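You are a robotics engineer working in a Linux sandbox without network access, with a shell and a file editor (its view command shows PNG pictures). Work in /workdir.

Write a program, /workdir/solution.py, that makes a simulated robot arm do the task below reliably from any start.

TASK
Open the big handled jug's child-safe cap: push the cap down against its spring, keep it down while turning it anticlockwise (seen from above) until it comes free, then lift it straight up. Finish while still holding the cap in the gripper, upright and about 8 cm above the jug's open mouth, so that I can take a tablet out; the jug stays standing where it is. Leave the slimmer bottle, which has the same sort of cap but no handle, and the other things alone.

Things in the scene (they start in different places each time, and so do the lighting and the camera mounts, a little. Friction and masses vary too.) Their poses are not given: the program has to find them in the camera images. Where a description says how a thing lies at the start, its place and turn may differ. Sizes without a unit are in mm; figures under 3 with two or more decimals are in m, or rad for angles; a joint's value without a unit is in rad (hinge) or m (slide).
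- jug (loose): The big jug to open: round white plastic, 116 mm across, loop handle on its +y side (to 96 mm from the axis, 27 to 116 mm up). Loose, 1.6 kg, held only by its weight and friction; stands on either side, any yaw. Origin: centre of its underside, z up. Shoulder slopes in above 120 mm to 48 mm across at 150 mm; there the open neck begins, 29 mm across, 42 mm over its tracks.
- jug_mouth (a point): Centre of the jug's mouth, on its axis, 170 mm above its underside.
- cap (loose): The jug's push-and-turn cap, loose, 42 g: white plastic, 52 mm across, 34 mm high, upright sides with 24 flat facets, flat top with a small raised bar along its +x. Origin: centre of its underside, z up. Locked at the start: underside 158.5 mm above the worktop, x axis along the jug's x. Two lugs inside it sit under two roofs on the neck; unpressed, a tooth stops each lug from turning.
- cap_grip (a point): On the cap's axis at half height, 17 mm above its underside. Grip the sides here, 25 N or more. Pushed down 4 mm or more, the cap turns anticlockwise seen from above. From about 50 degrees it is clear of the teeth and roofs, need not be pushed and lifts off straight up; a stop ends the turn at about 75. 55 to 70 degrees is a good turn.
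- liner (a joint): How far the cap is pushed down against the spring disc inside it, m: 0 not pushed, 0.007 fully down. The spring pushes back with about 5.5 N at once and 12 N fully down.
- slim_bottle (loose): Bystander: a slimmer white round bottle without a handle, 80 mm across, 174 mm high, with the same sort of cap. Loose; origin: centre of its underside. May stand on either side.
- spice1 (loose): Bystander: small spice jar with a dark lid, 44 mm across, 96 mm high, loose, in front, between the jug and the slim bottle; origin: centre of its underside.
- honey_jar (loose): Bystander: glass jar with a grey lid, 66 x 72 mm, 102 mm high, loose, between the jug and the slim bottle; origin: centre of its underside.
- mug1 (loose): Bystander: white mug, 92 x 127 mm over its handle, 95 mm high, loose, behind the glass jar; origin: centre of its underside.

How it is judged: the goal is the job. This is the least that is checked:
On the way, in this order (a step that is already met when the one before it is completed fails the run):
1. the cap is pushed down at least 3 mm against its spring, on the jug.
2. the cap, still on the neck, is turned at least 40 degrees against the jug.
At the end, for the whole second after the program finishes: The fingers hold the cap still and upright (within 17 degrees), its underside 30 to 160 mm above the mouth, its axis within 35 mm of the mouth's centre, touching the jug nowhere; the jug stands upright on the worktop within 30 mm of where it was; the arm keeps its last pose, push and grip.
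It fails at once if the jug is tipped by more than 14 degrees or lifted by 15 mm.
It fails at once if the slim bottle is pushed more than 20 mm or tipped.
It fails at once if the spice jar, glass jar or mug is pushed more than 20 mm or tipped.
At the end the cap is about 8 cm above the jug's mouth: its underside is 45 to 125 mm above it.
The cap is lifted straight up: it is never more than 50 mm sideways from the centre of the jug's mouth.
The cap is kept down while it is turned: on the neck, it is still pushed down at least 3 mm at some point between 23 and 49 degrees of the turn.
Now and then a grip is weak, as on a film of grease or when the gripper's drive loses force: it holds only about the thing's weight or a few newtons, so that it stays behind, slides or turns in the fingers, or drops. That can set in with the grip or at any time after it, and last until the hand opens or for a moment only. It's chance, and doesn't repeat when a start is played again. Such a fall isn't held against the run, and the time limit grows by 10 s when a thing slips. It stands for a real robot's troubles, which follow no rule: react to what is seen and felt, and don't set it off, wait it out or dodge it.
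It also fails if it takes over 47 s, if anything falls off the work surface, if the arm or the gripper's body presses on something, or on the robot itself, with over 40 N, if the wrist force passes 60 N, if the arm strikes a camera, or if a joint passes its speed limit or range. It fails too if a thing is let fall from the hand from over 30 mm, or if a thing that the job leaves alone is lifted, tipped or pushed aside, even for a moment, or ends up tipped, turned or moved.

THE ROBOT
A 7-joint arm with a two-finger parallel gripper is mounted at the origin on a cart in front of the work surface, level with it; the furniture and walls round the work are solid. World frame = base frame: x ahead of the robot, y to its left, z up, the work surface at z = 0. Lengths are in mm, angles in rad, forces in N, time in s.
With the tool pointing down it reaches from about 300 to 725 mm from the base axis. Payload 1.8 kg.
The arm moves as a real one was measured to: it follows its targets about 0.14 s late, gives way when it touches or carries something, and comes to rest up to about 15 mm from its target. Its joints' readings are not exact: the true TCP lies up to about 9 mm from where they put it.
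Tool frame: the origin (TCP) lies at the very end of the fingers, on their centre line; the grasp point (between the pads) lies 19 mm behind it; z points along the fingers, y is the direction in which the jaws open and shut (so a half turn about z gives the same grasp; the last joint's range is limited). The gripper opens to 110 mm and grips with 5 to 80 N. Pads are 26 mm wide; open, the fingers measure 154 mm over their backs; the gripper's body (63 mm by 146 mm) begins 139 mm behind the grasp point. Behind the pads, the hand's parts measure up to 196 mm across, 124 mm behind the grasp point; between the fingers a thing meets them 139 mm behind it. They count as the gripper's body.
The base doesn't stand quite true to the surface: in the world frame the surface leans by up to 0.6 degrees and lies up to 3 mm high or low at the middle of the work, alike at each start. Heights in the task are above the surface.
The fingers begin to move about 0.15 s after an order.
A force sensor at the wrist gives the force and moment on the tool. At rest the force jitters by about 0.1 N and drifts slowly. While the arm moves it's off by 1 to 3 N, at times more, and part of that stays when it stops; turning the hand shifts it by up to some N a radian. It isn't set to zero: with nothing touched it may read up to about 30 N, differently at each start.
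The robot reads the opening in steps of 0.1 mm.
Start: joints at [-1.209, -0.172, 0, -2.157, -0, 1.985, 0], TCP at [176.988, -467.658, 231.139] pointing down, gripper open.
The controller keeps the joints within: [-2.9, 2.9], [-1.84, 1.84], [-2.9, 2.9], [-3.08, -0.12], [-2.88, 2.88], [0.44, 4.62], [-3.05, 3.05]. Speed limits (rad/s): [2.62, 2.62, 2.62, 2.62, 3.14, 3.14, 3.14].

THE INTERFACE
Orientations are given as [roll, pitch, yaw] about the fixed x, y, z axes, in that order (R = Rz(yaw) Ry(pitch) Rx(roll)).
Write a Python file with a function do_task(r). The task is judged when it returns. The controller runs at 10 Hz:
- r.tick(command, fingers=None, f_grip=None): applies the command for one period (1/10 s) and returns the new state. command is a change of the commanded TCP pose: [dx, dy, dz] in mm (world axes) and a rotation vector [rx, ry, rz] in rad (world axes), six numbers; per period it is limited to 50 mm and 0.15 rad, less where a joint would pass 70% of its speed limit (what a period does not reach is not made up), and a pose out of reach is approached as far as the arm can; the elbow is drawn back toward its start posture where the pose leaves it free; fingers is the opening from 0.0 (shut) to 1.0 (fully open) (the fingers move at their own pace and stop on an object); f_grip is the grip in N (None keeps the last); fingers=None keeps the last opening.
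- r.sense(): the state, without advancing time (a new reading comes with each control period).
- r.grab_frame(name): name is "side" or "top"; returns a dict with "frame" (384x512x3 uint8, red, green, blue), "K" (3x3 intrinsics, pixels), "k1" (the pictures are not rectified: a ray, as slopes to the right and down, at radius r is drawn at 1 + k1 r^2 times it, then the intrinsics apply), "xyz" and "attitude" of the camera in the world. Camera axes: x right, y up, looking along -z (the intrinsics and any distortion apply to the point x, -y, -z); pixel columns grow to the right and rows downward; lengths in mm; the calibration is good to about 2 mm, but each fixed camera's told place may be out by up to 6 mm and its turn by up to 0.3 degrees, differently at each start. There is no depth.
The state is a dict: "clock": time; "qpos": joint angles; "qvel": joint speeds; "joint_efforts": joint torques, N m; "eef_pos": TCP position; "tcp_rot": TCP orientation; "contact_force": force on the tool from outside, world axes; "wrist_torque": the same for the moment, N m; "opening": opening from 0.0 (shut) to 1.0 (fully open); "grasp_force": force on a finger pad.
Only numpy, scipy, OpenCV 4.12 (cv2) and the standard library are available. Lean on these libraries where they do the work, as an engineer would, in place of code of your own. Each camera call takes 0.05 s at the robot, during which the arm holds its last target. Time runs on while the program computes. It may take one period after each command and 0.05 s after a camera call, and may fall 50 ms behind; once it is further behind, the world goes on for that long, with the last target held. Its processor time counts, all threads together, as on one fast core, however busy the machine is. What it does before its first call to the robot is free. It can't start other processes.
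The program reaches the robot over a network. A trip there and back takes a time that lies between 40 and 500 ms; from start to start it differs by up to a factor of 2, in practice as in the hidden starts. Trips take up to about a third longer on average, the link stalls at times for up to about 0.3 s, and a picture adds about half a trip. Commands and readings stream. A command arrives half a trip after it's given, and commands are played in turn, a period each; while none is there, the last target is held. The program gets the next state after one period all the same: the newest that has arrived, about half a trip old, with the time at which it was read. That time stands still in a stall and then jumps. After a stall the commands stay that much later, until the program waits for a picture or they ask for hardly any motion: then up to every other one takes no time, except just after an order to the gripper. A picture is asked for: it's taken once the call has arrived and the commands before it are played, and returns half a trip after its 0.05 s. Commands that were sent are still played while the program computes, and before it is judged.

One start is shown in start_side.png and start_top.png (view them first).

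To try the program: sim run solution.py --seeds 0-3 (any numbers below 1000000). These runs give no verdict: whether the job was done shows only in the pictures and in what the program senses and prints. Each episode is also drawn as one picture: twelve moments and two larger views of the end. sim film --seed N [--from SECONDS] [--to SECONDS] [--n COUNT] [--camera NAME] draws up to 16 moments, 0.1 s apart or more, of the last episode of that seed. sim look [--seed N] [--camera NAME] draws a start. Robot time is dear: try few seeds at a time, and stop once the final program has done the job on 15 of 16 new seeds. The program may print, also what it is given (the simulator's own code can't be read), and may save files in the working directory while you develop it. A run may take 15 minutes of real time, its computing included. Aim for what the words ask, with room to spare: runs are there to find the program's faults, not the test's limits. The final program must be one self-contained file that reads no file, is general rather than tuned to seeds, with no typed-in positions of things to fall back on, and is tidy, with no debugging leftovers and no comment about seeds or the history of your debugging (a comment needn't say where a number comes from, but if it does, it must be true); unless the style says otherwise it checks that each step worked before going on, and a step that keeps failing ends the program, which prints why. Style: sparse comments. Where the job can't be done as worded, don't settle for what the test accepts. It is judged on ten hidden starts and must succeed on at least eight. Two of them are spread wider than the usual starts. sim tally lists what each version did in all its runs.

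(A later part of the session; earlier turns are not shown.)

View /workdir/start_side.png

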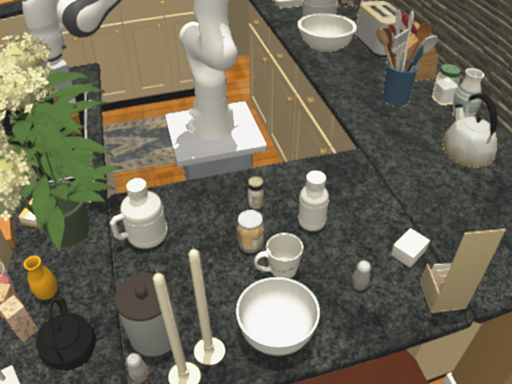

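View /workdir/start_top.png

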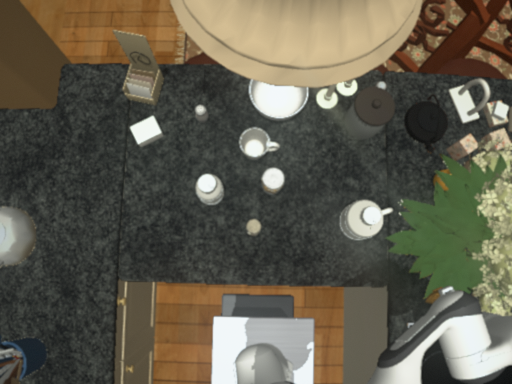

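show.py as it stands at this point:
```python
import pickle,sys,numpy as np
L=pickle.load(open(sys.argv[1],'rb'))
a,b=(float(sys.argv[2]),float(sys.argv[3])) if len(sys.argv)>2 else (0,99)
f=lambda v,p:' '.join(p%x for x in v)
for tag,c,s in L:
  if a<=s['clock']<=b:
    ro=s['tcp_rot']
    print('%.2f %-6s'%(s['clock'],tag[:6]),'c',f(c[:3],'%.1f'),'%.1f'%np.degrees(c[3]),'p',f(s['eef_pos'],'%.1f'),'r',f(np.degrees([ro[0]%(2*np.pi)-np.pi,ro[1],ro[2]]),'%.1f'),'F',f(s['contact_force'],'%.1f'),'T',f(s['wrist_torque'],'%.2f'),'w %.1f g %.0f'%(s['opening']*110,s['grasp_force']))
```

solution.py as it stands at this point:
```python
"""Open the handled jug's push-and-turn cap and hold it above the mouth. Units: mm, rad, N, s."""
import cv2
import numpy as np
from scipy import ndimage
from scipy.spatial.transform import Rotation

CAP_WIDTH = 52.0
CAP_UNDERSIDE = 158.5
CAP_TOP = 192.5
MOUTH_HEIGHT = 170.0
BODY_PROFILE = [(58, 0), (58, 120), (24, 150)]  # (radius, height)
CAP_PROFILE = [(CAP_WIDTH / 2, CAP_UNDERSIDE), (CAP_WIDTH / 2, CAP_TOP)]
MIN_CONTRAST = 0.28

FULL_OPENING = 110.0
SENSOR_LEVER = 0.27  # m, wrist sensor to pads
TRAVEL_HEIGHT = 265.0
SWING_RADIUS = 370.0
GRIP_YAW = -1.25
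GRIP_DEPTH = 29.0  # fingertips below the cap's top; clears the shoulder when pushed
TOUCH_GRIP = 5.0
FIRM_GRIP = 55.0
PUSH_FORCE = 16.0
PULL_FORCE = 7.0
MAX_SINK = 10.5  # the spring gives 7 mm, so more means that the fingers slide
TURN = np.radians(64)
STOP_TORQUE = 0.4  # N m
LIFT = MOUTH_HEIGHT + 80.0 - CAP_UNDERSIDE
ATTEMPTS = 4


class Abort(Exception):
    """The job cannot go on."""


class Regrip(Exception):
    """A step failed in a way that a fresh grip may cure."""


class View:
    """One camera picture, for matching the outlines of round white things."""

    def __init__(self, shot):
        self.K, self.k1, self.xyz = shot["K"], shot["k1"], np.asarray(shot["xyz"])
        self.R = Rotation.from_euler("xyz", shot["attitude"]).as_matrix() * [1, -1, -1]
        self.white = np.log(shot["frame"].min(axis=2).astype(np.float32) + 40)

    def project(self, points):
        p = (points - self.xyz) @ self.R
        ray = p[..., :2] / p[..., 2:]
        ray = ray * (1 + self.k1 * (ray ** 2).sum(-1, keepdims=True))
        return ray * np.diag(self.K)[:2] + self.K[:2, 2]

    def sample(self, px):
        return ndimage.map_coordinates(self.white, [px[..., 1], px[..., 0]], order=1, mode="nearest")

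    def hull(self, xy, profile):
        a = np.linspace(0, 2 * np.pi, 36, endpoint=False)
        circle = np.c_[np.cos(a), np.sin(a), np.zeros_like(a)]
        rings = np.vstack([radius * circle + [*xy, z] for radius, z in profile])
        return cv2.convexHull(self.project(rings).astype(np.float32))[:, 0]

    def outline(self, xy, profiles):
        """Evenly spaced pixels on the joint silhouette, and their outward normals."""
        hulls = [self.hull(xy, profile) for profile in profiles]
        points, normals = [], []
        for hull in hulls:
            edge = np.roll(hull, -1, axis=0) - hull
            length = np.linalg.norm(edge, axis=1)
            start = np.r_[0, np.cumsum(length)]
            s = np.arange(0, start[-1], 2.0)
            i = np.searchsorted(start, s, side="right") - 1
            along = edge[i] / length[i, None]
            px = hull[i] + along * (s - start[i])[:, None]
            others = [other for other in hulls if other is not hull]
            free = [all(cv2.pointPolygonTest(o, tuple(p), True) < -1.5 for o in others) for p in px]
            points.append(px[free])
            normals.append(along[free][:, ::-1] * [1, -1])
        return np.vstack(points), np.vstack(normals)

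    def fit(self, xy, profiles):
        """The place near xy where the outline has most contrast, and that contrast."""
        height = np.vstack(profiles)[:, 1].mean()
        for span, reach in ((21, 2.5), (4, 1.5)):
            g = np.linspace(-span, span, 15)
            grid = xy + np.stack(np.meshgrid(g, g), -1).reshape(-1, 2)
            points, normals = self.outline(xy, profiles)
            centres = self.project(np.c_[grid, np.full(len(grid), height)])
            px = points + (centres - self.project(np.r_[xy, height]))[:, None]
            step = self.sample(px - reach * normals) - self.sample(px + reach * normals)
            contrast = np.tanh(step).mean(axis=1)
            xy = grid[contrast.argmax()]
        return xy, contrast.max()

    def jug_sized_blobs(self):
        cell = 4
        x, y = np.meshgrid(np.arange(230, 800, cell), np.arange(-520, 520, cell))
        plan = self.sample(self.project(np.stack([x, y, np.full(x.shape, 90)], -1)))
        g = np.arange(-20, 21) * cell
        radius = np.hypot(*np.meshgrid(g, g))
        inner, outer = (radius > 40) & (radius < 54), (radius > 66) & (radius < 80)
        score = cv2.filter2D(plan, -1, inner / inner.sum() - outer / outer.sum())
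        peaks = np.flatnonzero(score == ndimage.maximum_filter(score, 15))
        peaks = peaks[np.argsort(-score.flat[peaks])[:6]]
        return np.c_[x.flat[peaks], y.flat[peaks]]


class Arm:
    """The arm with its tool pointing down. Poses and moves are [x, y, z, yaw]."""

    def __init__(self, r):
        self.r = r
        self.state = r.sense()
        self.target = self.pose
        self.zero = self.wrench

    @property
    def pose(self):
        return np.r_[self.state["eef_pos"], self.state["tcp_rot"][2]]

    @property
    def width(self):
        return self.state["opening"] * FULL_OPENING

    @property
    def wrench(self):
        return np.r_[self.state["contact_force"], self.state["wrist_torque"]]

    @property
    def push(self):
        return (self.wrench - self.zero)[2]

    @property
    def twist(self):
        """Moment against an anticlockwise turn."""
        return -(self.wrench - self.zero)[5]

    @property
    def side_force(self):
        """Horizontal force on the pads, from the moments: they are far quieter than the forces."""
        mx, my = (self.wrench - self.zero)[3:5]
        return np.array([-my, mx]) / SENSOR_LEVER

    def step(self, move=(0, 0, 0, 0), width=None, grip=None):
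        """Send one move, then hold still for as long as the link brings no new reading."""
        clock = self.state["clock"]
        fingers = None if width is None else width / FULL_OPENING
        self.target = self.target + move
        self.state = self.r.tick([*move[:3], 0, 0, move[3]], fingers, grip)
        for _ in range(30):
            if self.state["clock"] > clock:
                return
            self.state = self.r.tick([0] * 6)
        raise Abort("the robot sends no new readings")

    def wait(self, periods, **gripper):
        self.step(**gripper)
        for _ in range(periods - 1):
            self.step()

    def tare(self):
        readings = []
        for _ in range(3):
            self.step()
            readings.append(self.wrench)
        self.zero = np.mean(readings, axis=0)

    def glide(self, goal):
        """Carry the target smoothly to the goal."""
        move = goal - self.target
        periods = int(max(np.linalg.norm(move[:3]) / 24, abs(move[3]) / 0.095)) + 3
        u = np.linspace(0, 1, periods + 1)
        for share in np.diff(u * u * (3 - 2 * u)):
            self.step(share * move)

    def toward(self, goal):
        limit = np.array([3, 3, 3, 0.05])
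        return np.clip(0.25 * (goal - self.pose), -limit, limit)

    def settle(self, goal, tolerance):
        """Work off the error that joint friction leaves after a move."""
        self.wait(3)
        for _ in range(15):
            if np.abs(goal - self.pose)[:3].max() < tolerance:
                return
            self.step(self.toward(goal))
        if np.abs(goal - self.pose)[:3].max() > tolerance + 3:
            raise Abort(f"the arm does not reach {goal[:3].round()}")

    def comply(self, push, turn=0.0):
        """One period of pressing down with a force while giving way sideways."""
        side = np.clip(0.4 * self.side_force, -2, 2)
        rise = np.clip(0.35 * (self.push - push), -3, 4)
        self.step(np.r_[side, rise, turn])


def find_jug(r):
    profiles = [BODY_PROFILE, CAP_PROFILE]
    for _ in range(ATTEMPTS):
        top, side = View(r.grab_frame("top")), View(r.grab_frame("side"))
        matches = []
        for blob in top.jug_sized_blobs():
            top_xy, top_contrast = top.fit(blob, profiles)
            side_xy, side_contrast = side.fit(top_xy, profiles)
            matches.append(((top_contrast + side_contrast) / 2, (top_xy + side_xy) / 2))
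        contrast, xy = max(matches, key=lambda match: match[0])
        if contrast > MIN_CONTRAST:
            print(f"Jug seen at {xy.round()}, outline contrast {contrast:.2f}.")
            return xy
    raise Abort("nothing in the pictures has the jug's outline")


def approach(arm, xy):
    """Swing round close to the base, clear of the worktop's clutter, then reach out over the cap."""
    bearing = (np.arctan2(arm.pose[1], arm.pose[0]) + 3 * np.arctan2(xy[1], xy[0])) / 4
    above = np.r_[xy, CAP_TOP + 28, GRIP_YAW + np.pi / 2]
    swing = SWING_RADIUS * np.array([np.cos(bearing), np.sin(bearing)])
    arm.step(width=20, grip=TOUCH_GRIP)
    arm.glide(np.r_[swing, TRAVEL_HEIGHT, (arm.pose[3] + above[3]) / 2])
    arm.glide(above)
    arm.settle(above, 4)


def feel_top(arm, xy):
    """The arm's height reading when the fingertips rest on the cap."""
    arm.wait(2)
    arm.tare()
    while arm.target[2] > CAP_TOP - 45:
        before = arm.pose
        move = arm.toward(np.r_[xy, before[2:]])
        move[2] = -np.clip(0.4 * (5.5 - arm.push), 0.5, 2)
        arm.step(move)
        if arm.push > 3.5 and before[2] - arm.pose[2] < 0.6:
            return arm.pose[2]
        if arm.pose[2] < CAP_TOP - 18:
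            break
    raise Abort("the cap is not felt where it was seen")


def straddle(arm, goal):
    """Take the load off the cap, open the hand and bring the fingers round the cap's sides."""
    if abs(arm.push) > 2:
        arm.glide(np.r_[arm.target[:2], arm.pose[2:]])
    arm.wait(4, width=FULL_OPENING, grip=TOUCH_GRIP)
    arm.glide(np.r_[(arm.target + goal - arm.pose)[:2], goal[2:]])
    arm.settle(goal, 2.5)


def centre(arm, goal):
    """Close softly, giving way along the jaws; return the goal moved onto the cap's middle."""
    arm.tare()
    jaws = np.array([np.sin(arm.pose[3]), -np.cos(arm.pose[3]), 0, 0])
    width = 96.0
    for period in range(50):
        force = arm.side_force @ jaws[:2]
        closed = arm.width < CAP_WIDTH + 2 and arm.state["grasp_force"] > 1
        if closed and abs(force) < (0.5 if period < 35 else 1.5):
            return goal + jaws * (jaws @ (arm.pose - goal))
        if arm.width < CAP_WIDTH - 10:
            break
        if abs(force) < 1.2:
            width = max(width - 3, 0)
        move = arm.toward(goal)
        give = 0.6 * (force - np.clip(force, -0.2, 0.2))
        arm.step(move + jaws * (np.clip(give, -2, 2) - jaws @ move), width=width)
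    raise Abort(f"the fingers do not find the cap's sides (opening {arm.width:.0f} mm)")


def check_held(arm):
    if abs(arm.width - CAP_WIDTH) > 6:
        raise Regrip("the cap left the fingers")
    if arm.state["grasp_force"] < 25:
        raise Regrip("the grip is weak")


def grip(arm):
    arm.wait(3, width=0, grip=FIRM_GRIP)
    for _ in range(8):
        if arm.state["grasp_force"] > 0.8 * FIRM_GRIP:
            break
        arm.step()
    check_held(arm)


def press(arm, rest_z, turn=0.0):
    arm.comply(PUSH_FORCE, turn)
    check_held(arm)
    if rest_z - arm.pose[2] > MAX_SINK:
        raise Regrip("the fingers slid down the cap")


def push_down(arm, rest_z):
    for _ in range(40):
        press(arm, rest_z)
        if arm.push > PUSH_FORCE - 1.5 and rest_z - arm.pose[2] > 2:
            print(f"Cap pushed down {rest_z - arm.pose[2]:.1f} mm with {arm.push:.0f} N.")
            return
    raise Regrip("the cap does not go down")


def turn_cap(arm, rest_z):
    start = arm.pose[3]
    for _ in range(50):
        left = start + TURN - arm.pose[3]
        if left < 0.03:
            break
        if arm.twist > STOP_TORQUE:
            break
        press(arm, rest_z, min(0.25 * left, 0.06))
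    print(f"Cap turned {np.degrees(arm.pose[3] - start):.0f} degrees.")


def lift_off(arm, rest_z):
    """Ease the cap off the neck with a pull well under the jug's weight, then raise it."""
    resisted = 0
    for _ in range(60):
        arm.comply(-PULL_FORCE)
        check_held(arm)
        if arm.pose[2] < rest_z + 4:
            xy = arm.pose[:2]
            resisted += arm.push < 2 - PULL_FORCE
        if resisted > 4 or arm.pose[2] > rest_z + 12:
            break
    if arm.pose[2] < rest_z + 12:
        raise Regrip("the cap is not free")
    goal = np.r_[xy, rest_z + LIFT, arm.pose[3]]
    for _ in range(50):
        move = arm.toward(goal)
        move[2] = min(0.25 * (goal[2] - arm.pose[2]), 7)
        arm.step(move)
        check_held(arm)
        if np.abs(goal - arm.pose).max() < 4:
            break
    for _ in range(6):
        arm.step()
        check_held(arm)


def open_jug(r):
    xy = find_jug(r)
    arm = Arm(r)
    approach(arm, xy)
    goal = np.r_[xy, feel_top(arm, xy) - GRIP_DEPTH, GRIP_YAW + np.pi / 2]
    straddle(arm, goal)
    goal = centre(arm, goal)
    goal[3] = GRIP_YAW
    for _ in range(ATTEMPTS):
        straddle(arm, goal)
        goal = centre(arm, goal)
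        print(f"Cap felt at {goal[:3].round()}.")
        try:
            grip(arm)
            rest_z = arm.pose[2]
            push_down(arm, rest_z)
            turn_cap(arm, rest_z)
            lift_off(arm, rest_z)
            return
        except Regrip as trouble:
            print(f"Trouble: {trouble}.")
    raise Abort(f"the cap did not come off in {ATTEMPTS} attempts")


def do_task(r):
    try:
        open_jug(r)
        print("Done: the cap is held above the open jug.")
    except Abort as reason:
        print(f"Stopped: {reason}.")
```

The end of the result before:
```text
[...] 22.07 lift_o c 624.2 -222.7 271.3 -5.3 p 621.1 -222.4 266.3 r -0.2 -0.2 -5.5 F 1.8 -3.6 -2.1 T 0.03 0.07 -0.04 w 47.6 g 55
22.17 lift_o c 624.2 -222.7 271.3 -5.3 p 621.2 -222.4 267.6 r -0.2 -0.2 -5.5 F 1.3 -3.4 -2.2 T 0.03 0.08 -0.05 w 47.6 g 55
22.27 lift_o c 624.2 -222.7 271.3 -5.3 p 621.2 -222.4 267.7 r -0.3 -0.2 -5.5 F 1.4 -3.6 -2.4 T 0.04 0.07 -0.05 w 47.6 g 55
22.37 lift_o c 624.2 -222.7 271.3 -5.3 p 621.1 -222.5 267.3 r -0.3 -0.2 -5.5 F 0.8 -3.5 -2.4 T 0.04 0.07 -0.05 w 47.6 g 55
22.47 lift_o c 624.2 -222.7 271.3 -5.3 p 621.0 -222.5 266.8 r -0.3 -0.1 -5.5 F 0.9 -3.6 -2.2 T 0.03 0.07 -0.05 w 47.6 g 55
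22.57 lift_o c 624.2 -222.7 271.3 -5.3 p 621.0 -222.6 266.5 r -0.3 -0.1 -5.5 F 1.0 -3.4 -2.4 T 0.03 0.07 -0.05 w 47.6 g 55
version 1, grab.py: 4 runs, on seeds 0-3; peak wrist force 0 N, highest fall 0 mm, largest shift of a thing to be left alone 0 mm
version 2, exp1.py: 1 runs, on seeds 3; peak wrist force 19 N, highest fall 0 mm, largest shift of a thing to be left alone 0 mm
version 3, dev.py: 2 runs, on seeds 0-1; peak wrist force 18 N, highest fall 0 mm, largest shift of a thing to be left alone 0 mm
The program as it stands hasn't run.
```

```bash
cd /workdir; python3 show.py data/l82603.pkl 15.5 21.5 | awk 'NR%2==0'; cat > tri.py <<'E'
import pickle,numpy as np,cv2
from solution import *
d=pickle.load(open('data/g82603.pkl','rb'))
g=np.stack(np.meshgrid(np.arange(100,900,8),np.arange(-800,-150,8),np.arange(50,700,8)),-1).reshape(-1,3).astype(float)
ok=np.ones(len(g),bool)
for n in d:
    f=d[n]['frame'].astype(int); m=(f[...,1]>f[...,0]+12)&(f[...,1]>f[...,2]+20)
    p=View(d[n]).project(g).round().astype(int); ins=(p[:,0]>=0)&(p[:,0]<512)&(p[:,1]>=0)&(p[:,1]<384)
    ok&=ins&m[p[:,1].clip(0,383),p[:,0].clip(0,511)]
q=g[ok]
for x in range(200,800,50):
    s=q[(q[:,0]>=x)&(q[:,0]<x+50)]
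    if len(s): print(x,s[s[:,1].argmax()],s[:,2].min(),s[:,2].max())
ims=[]
for k in (82603,39563):
    fr=pickle.load(open(f'data/f{k}.pkl','rb')); L=pickle.load(open(f'data/l{k}.pkl','rb'))
    c=View(fr[-1][1]).project(L[-1][2]['eef_pos']-[0,0,80]).astype(int)
    for f in (fr[1][1],fr[-1][1]): ims.append(cv2.resize(f['frame'][c[1]-60:c[1]+70,c[0]-40:c[0]+40,::-1],None,fx=4,fy=4,interpolation=cv2.INTER_CUBIC))
cv2.imwrite('ov.png',np.hstack(ims))
E
python3 tri.py
```

View /workdir/ov.png

```text
15.65 grip   c 497.3 80.9 173.2 -71.6 p 492.6 80.9 170.8 r 0.4 0.7 -71.5 F 1.9 3.6 -7.3 T -0.08 0.24 0.04 w 49.4 g 35
15.85 push_d c 496.9 80.6 170.2 -71.6 p 492.6 80.9 170.8 r 0.4 0.7 -71.5 F 1.7 4.0 -7.0 T -0.08 0.25 0.04 w 49.0 g 55
16.05 push_d c 496.0 79.9 164.2 -71.6 p 492.5 80.9 170.7 r 0.4 0.7 -71.5 F 1.2 4.0 -4.9 T -0.02 0.37 0.04 w 49.0 g 55
16.25 push_d c 494.6 79.5 158.2 -71.6 p 492.5 80.8 170.6 r 0.4 0.7 -71.5 F 1.2 4.1 -2.6 T 0.05 0.49 0.04 w 49.0 g 55
16.45 push_d c 493.2 79.2 152.2 -71.6 p 492.5 80.8 169.5 r 0.3 0.7 -71.5 F 0.7 4.1 -1.5 T 0.05 0.51 0.04 w 49.0 g 55
16.65 push_d c 491.4 78.9 146.2 -71.6 p 492.7 80.8 166.9 r 0.2 0.7 -71.6 F 0.5 4.2 0.9 T 0.04 0.73 0.05 w 49.0 g 55
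16.85 push_d c 489.0 78.6 141.2 -71.6 p 492.8 80.8 164.3 r 0.4 0.7 -71.6 F 0.5 4.1 3.3 T 0.04 0.80 0.05 w 49.0 g 55
17.05 turn_c c 485.8 78.0 139.6 -68.1 p 492.9 80.8 163.2 r 0.5 0.7 -71.6 F -1.6 3.5 9.1 T -0.08 1.58 0.07 w 49.0 g 55
17.25 turn_c c 481.8 77.4 140.2 -61.2 p 493.2 80.9 163.2 r 0.5 0.5 -69.6 F -0.8 3.6 9.7 T -0.14 1.17 0.00 w 49.0 g 55
17.45 turn_c c 478.5 76.6 140.5 -54.4 p 493.8 80.8 163.3 r 0.8 0.4 -63.7 F 0.4 4.0 7.9 T -0.03 0.73 -0.01 w 49.0 g 55
17.65 turn_c c 476.5 76.1 139.8 -47.5 p 493.9 80.7 163.4 r 1.2 0.2 -57.0 F 1.7 5.0 7.5 T 0.04 0.38 0.00 w 49.0 g 55
17.85 turn_c c 475.4 75.8 139.1 -40.6 p 493.8 80.6 163.5 r 1.5 -0.1 -50.1 F 2.3 5.1 7.8 T 0.05 0.24 -0.00 w 49.0 g 55
18.05 turn_c c 474.6 75.5 139.0 -33.7 p 493.5 80.5 163.5 r 1.6 -0.4 -43.2 F 1.5 4.5 8.7 T 0.06 0.18 -0.01 w 49.0 g 55
18.25 turn_c c 474.0 75.3 138.9 -26.9 p 493.2 80.5 163.5 r 1.6 -0.7 -36.4 F 0.9 3.9 7.8 T 0.10 0.13 -0.01 w 49.0 g 55
18.45 turn_c c 473.5 75.1 138.7 -20.0 p 492.8 80.7 163.5 r 1.5 -0.9 -29.5 F 1.1 4.8 8.6 T 0.14 0.12 -0.00 w 49.0 g 55
18.65 turn_c c 473.0 75.0 138.9 -13.1 p 492.7 80.4 163.5 r 1.4 -1.1 -22.6 F 1.4 5.1 7.5 T 0.05 0.05 -0.04 w 49.0 g 55
18.85 turn_c c 472.8 74.7 138.6 -6.8 p 492.7 80.0 163.5 r 1.3 -1.3 -15.8 F 1.4 5.2 8.1 T 0.02 0.01 -0.04 w 49.0 g 55
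19.05 turn_c c 472.7 74.3 138.2 -3.5 p 492.7 79.8 163.5 r 1.1 -1.5 -9.4 F 1.6 4.1 8.5 T 0.06 0.00 -0.04 w 49.0 g 55
19.25 lift_o c 472.5 74.0 142.1 -3.0 p 492.7 79.7 163.5 r 1.0 -1.6 -5.6 F 0.9 4.6 8.6 T 0.07 -0.01 -0.02 w 49.0 g 55
19.45 lift_o c 472.5 73.8 150.1 -3.0 p 492.7 79.7 163.7 r 1.0 -1.6 -4.4 F 1.7 4.8 5.0 T 0.14 -0.14 -0.03 w 49.0 g 55
19.65 lift_o c 472.9 73.8 158.1 -3.0 p 492.7 79.7 164.3 r 1.0 -1.7 -4.2 F 2.5 4.9 2.9 T 0.13 -0.29 -0.02 w 49.0 g 55
19.85 lift_o c 474.0 73.8 166.1 -3.0 p 492.4 79.5 167.6 r 1.0 -1.9 -4.1 F 3.6 4.1 -0.5 T 0.10 -0.78 -0.01 w 49.0 g 55
20.05 lift_o c 476.5 73.6 174.1 -3.0 p 492.2 79.3 170.5 r 1.0 -2.0 -4.1 F 4.6 4.2 -3.4 T 0.10 -1.11 -0.01 w 49.0 g 55
20.25 lift_o c 480.0 73.6 180.8 -3.0 p 491.2 79.2 171.6 r 1.0 -1.8 -4.0 F 5.5 4.5 -8.8 T 0.18 -1.41 -0.00 w 49.0 g 55
20.45 lift_o c 483.8 73.6 184.4 -3.0 p 490.0 79.0 174.1 r 0.9 -1.4 -4.0 F 5.0 4.5 -9.6 T 0.09 -1.25 -0.02 w 49.0 g 55
20.65 lift_o c 487.5 73.2 187.8 -3.0 p 491.4 78.5 179.0 r 0.8 -1.3 -3.9 F 4.4 3.2 -9.2 T -0.23 -0.89 -0.00 w 49.0 g 55
20.85 lift_o c 489.6 72.2 191.5 -3.0 p 488.5 77.3 182.2 r 0.6 -0.6 -3.9 F 1.3 3.6 -7.6 T 0.02 0.06 0.01 w 49.0 g 55
21.05 lift_o c 490.1 72.4 200.9 -3.0 p 487.4 77.1 185.0 r 0.5 -0.2 -3.8 F 1.0 4.1 -8.1 T 0.08 0.04 -0.00 w 49.0 g 55
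21.25 lift_o c 491.3 73.4 214.9 -3.1 p 488.1 77.3 190.9 r 0.5 0.0 -3.8 F 2.0 4.1 -8.3 T 0.09 0.04 0.00 w 49.0 g 55
21.45 lift_o c 491.9 74.2 228.9 -3.1 p 491.1 77.7 203.2 r 0.4 0.2 -3.8 F 1.1 3.9 -8.2 T 0.10 0.02 0.01 w 49.0 g 55
200 [ 244. -392.  322.] 50.0 330.0
250 [ 252. -368.  386.] 50.0 466.0
300 [ 324. -336.  410.] 50.0 490.0
350 [ 356. -328.  394.] 50.0 522.0
400 [ 436. -320.  442.] 50.0 546.0
450 [ 460. -320.  458.] 50.0 570.0
500 [ 500. -344.  554.] 66.0 586.0
550 [ 556. -368.  514.] 114.0 522.0
600 [ 604. -456.  330.] 242.0 338.0
```

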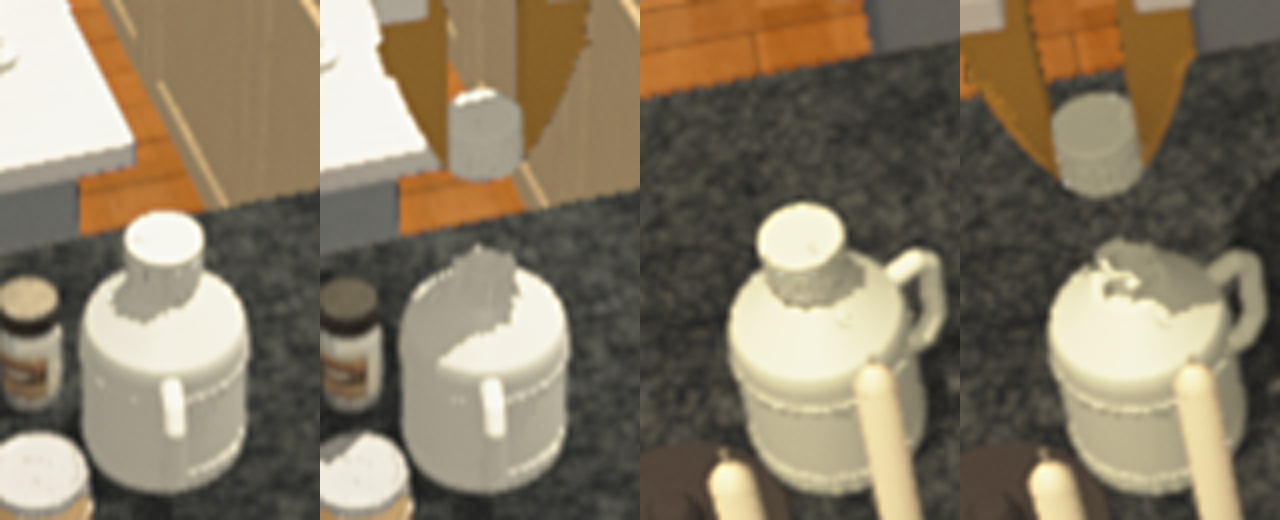

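```bash
cd /workdir; python3 - <<'E'
s=open('solution.py').read()
s=s.replace('''TRAVEL_HEIGHT = 265.0
SWING_RADIUS = 370.0
GRIP_YAW = -1.25
''','''SPLAY = 1.2  # mm per N by which the soft arm strains outward when it presses down
WAYPOINT = [310.0, -180.0, 265.0]  # close to the base, clear of the worktop's clutter
GRIP_YAW = -1.25
CROSS_YAW = GRIP_YAW + np.pi / 2
''').replace("FIRM_GRIP = 55.0","FIRM_GRIP = 50.0\nMIN_GRIP = 25.0").replace("STOP_TORQUE = 0.4 ","FREE_TURN = np.radians(56)\nSTOP_TORQUE = 0.35 ").replace("TURN = np.radians(64)","TURN = np.radians(62)")
s=s.replace('''        self.zero = self.wrench

    @property
    def pose''','''        self.zero = self.wrench
        self.push_change = 0.0

    @property
    def pose''')
s=s.replace('''        clock = self.state["clock"]
''','''        clock, push = self.state["clock"], self.push
''').replace('''            if self.state["clock"] > clock:
                return
''','''            if self.state["clock"] > clock:
                self.push_change = self.push - push
                return
''')
s=s.replace('''    def toward(self, goal):
        limit = np.array([3, 3, 3, 0.05])''','''    def toward(self, goal):
        limit = np.array([3, 3, 7, 0.05])''')
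s=s[:s.index("    def comply(")]+'''    def comply(self, push, turn=0.0):
        """One period of pressing down with a force while giving way sideways."""
        outward = self.pose[:2] / np.linalg.norm(self.pose[:2])
        side = np.clip(0.5 * self.side_force, -2, 2) - SPLAY * self.push_change * outward
        rise = np.clip(0.35 * (self.push - push), -3, 3)
        self.step(np.r_[side, rise, turn])

    def open_hand(self):
        self.step(width=FULL_OPENING, grip=TOUCH_GRIP)
        for _ in range(20):
            if self.width > FULL_OPENING - 10:
                return
            self.step()
        raise Abort("the hand does not open")


def find_jug(r):
    profiles = [BODY_PROFILE, CAP_PROFILE]
    for _ in range(ATTEMPTS):
        top, side = View(r.grab_frame("top")), View(r.grab_frame("side"))
        matches = []
        for blob in top.jug_sized_blobs():
            top_xy, top_contrast = top.fit(blob, profiles)
            side_xy, side_contrast = side.fit(top_xy, profiles)
            matches.append(((top_contrast + side_contrast) / 2, (top_xy + side_xy) / 2))
        contrast, xy = max(matches, key=lambda match: match[0])
        if contrast > MIN_CONTRAST:
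            print(f"Jug seen at {xy.round()}, outline contrast {contrast:.2f}.")
            return xy
    raise Abort("nothing in the pictures has the jug's outline")


def approach(arm, xy):
    above = np.r_[xy, CAP_TOP + 33, CROSS_YAW]
    arm.step(width=20, grip=TOUCH_GRIP)
    arm.glide(np.r_[WAYPOINT, (arm.pose[3] + CROSS_YAW) / 2])
    arm.glide(above)
    arm.settle(above, 5)


def feel_top(arm, xy):
    """The arm's height reading when the fingertips rest on the cap."""
    arm.wait(2)
    arm.tare()
    while arm.pose[2] > CAP_TOP - 16 and arm.target[2] > CAP_TOP - 45:
        before = arm.pose
        move = arm.toward(np.r_[xy, before[2:]])
        move[2] = -np.clip(0.4 * (5.5 - arm.push), 0.5, 2)
        arm.step(move)
        if arm.push > 3.5 and before[2] - arm.pose[2] < 0.4:
            top = arm.pose[2]
            arm.glide(np.r_[arm.target[:2], top + 5, arm.target[3]])
            return top
    raise Abort("the cap is not felt where it was seen")


def straddle(arm, goal):
    arm.open_hand()
    arm.glide(np.r_[(arm.target + goal - arm.pose)[:2], goal[2:]])
    arm.settle(goal, 3)


def centre(arm, goal):
    """Close softly, giving way along the jaws; return the goal moved onto the cap's middle."""
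    arm.tare()
    jaws = np.array([np.sin(arm.pose[3]), -np.cos(arm.pose[3]), 0, 0])
    ordered, before = 96.0, arm.width
    for period in range(50):
        if arm.width < CAP_WIDTH - 6:
            raise Abort("the cap is not on the neck")
        force = arm.side_force @ jaws[:2]
        stalled = ordered < arm.width - 4 and before - arm.width < 1
        if stalled and arm.width < CAP_WIDTH + 9 and abs(force) < (0.6 if period < 30 else 2):
            return goal + jaws * (jaws @ (arm.pose - goal))
        if abs(force) < 1.5:
            ordered = max(ordered - 3, 0)
        before = arm.width
        move = arm.toward(goal)
        give = np.clip(0.6 * (force - np.clip(force, -0.2, 0.2)), -2, 2)
        arm.step(move + jaws * (give - jaws @ move), width=ordered)
    raise Abort(f"the fingers do not settle on the cap's sides (opening {arm.width:.0f} mm)")


class CapRemoval:
    """Push, turn and lift, remembering the turn made so far in case of a slip."""

    def __init__(self, arm):
        self.arm = arm
        self.seat = arm.pose
        self.turned = 0.0

    @property
    def height(self):
        return self.arm.pose[2] - self.seat[2]

    @property
    def in_hand(self):
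        return abs(self.arm.width - CAP_WIDTH) < 9

    def attempt(self):
        self.grip()
        if self.turned < FREE_TURN:
            self.push_down()
            self.turn()
        self.ease_off()
        self.lift()

    def check_grip(self):
        if not self.in_hand:
            raise Regrip("the cap left the fingers")
        if self.arm.state["grasp_force"] < MIN_GRIP:
            raise Regrip("the grip is weak")
        if self.height < -MAX_SINK:
            raise Regrip("the fingers slid down the cap")

    def grip(self):
        self.arm.wait(3, width=0, grip=FIRM_GRIP)
        for _ in range(10):
            if self.arm.state["grasp_force"] > 0.8 * FIRM_GRIP:
                break
            self.arm.step()
        self.seat = self.arm.pose
        self.check_grip()

    def push_down(self):
        for _ in range(40):
            self.arm.comply(PUSH_FORCE)
            self.check_grip()
            if self.arm.push > PUSH_FORCE - 1.5 and (self.height < -4 or self.turned > 0):
                print(f"Cap pushed down {-self.height:.1f} mm with {self.arm.push:.0f} N.")
                return
        raise Regrip("the cap does not go down")

    def turn(self):
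        arm = self.arm
        locked_yaw, idle_twist = arm.pose[3] - self.turned, arm.twist
        for _ in range(50):
            angle = arm.pose[3] - locked_yaw
            held_down = arm.push > PUSH_FORCE - 5
            if held_down:
                self.turned = angle
            if self.turned > TURN - 0.03:
                print(f"Cap turned {np.degrees(self.turned):.0f} degrees.")
                return
            if arm.twist - idle_twist > STOP_TORQUE:
                print("Cap turned as far as it goes.")
                back = arm.pose[3] - 0.1 - arm.target[3]
                for _ in range(3):
                    arm.comply(PUSH_FORCE, back / 3)
                return
            arm.comply(PUSH_FORCE, min(0.25 * (TURN - angle), 0.05) if held_down else 0.0)
            self.check_grip()
        raise Regrip("the cap does not turn")

    def ease_off(self):
        """Draw the cap off the neck with a pull well under the jug's weight."""
        resisted = 0
        for _ in range(60):
            self.arm.comply(-PULL_FORCE)
            self.check_grip()
            if self.height > MOUTH_HEIGHT - CAP_UNDERSIDE:
                self.turned = TURN
                return
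            if self.height < 4:
                self.seat[[0, 1, 3]] = self.arm.pose[[0, 1, 3]]
            resisted += self.arm.push < 1.5 - PULL_FORCE
            if resisted > 5:
                break
        self.turned = 0.0
        raise Regrip("the cap is not free")

    def lift(self):
        arm = self.arm
        goal = self.seat + [0, 0, LIFT, 0]
        for _ in range(40):
            if np.abs(goal - arm.pose).max() < 6:
                break
            arm.step(arm.toward(goal) * [1, 1, 0.8, 0])
            self.check_grip()
        for _ in range(6):
            arm.step()
            self.check_grip()
        if np.abs(goal - arm.pose).max() > 12:
            raise Abort("the arm does not bring the cap to its place above the mouth")

    def put_back(self):
        """Rest the cap on the neck, free of load, so that the hand may open."""
        arm = self.arm
        for _ in range(40):
            if not self.in_hand or self.height < 2 or (self.height < 16 and arm.push > 3):
                break
            arm.step(arm.toward(self.seat))
        if self.in_hand and self.height > 20:
            raise Abort("the cap cannot be put back for a new grip")
        for _ in range(25):
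            if abs(arm.push) < 3:
                break
            arm.comply(-3 * np.sign(arm.push))


def open_jug(r):
    xy = find_jug(r)
    arm = Arm(r)
    approach(arm, xy)
    goal = np.r_[xy, feel_top(arm, xy) - GRIP_DEPTH, CROSS_YAW]
    straddle(arm, goal)
    goal = centre(arm, goal)
    goal[3] = GRIP_YAW
    removal = CapRemoval(arm)
    for _ in range(ATTEMPTS):
        straddle(arm, goal)
        goal = centre(arm, goal)
        print(f"Cap felt at {goal[:2].round()}, its top at {goal[2] + GRIP_DEPTH:.0f}.")
        try:
            removal.attempt()
            return
        except Regrip as trouble:
            print(f"Letting go: {trouble}.")
            removal.put_back()
    raise Abort(f"the cap did not come off in {ATTEMPTS} attempts")


def do_task(r):
    try:
        open_jug(r)
        print("Done: the cap is held above the open jug.")
    except Abort as reason:
        print(f"Stopped: {reason}.")
'''
open('solution.py','w').write(s)
E
cat > ev.py <<'E'
import pickle,sys,numpy as np,cv2
from solution import *
ims=[]
for k in sys.argv[1:]:
    fr=pickle.load(open(f'data/f{k}.pkl','rb')); L=pickle.load(open(f'data/l{k}.pkl','rb'))
    p=L[-1][2]['eef_pos']; a,b=View(fr[1][1]),View(fr[-1][1])
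    j0=a.fit(p[:2],[BODY_PROFILE])[0]; j1=b.fit(p[:2],[BODY_PROFILE])[0]
    i0=[i for i in range(1,len(L)) if L[i][0]=='centre' and L[i-1][0]!='centre']
    out={}
    for i in range(i0[0],len(L)):
        z=L[max(j for j in i0 if j<=i)+2][2]['wrist_torque']
        out[L[i][0]]=max(out.get(L[i][0],0),round(float(np.linalg.norm((L[i][2]['wrist_torque']-z)[:2])/.27),1))
    F=np.array([l[2]['contact_force'] for l in L if l[0]=='approach'])
    print(k,'jug shift',(j1-j0).round(1),'side N',out,'approach dF',np.abs(F-F[0]).max().round(1))
    c=b.project(np.r_[p[:2],185]).astype(int)
    ims.append(np.vstack([cv2.resize(f['frame'][c[1]-60:c[1]+70,c[0]-40:c[0]+40,::-1],None,fx=2.5,fy=2.5,interpolation=cv2.INTER_CUBIC) for f in (fr[1][1],fr[-1][1])]))
cv2.imwrite('ov.png',np.hstack(ims))
E
sed -i "s/'remove_cap'/'attempt'/" harness.txt
cat solution.py harness.txt > dev.py; sim run dev.py --seeds 20,11,23,10 | tee out.txt; python3 ev.py $(awk '/ log /{print $2}' out.txt)
```

View /workdir/ov.png

```text
seed 20: ran (32.04 s)
  peaks (forces smoothed over 0.04 s; joint_speed as a share of its limit): {'wrist_N': 16.08, 'joint_speed': 0.38}
  printed:
    Jug seen at [ 410. -262.], outline contrast 0.58.
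    Cap felt at [ 411. -258.], its top at 198.
    Cap pushed down 7.4 mm with 15 N.
    Letting go: the fingers slid down the cap.
    Cap felt at [ 412. -257.], its top at 198.
    Cap pushed down 4.2 mm with 15 N.
    Cap turned 62 degrees.
    Done: the cap is held above the open jug.
    log 8046
seed 11: ran (29.96 s)
  peaks (forces smoothed over 0.04 s; joint_speed as a share of its limit): {'wrist_N': 16.28, 'joint_speed': 0.38}
  printed:
    Jug seen at [403. 178.], outline contrast 0.55.
    Cap felt at [409. 182.], its top at 198.
    Letting go: the grip is weak.
    Cap felt at [411. 182.], its top at 198.
    Cap pushed down 7.6 mm with 16 N.
    Cap turned 61 degrees.
    Done: the cap is held above the open jug.
    log 90074
seed 23: ran (25.41 s)
  peaks (forces smoothed over 0.04 s; joint_speed as a share of its limit): {'wrist_N': 16.98, 'joint_speed': 0.38}
  printed:
    Jug seen at [513.  42.], outline contrast 0.53.
    Cap felt at [519.  46.], its top at 199.
    Cap pushed down 7.5 mm with 15 N.
    Cap turned 62 degrees.
    Done: the cap is held above the open jug.
    log 7469
seed 10: ran (29.49 s)
  peaks (forces smoothed over 0.04 s; joint_speed as a share of its limit): {'wrist_N': 16.51, 'joint_speed': 0.39}
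  printed:
    Jug seen at [605.  94.], outline contrast 0.53.
    Cap felt at [610.  93.], its top at 201.
    Letting go: the grip is weak.
    Cap felt at [611.  93.], its top at 201.
    Cap pushed down 7.6 mm with 15 N.
    Cap turned 61 degrees.
    Done: the cap is held above the open jug.
    log 60172
seed 10 drawn, picture: /workdir/pics/film_11_10.png
seed 11 drawn, picture: /workdir/pics/film_11_11.png
seed 20 drawn, picture: /workdir/pics/film_11_20.png
seed 23 drawn, picture: /workdir/pics/film_11_23.png
4 run
8046 jug shift [-1.3  0. ] side N {'centre': 3.8, 'straddle': 3.0, 'grip': 1.8, 'push_down': 2.4, 'turn': 3.1, 'put_back': 3.2, 'ease_off': 1.9, 'lift': 1.0} approach dF 2.7
90074 jug shift [-1.   0.6] side N {'centre': 3.6, 'straddle': 1.9, 'grip': 1.0, 'push_down': 1.8, 'turn': 2.6, 'ease_off': 3.0, 'lift': 0.3} approach dF 2.7
7469 jug shift [0.  0.4] side N {'centre': 3.1, 'straddle': 0.3, 'grip': 0.9, 'push_down': 3.7, 'turn': 2.5, 'ease_off': 1.6, 'lift': 0.2} approach dF 2.2
60172 jug shift [-0.7  0.6] side N {'centre': 3.7, 'straddle': 0.8, 'grip': 0.7, 'push_down': 1.6, 'turn': 1.5, 'ease_off': 2.6, 'lift': 0.7} approach dF 3.0
```

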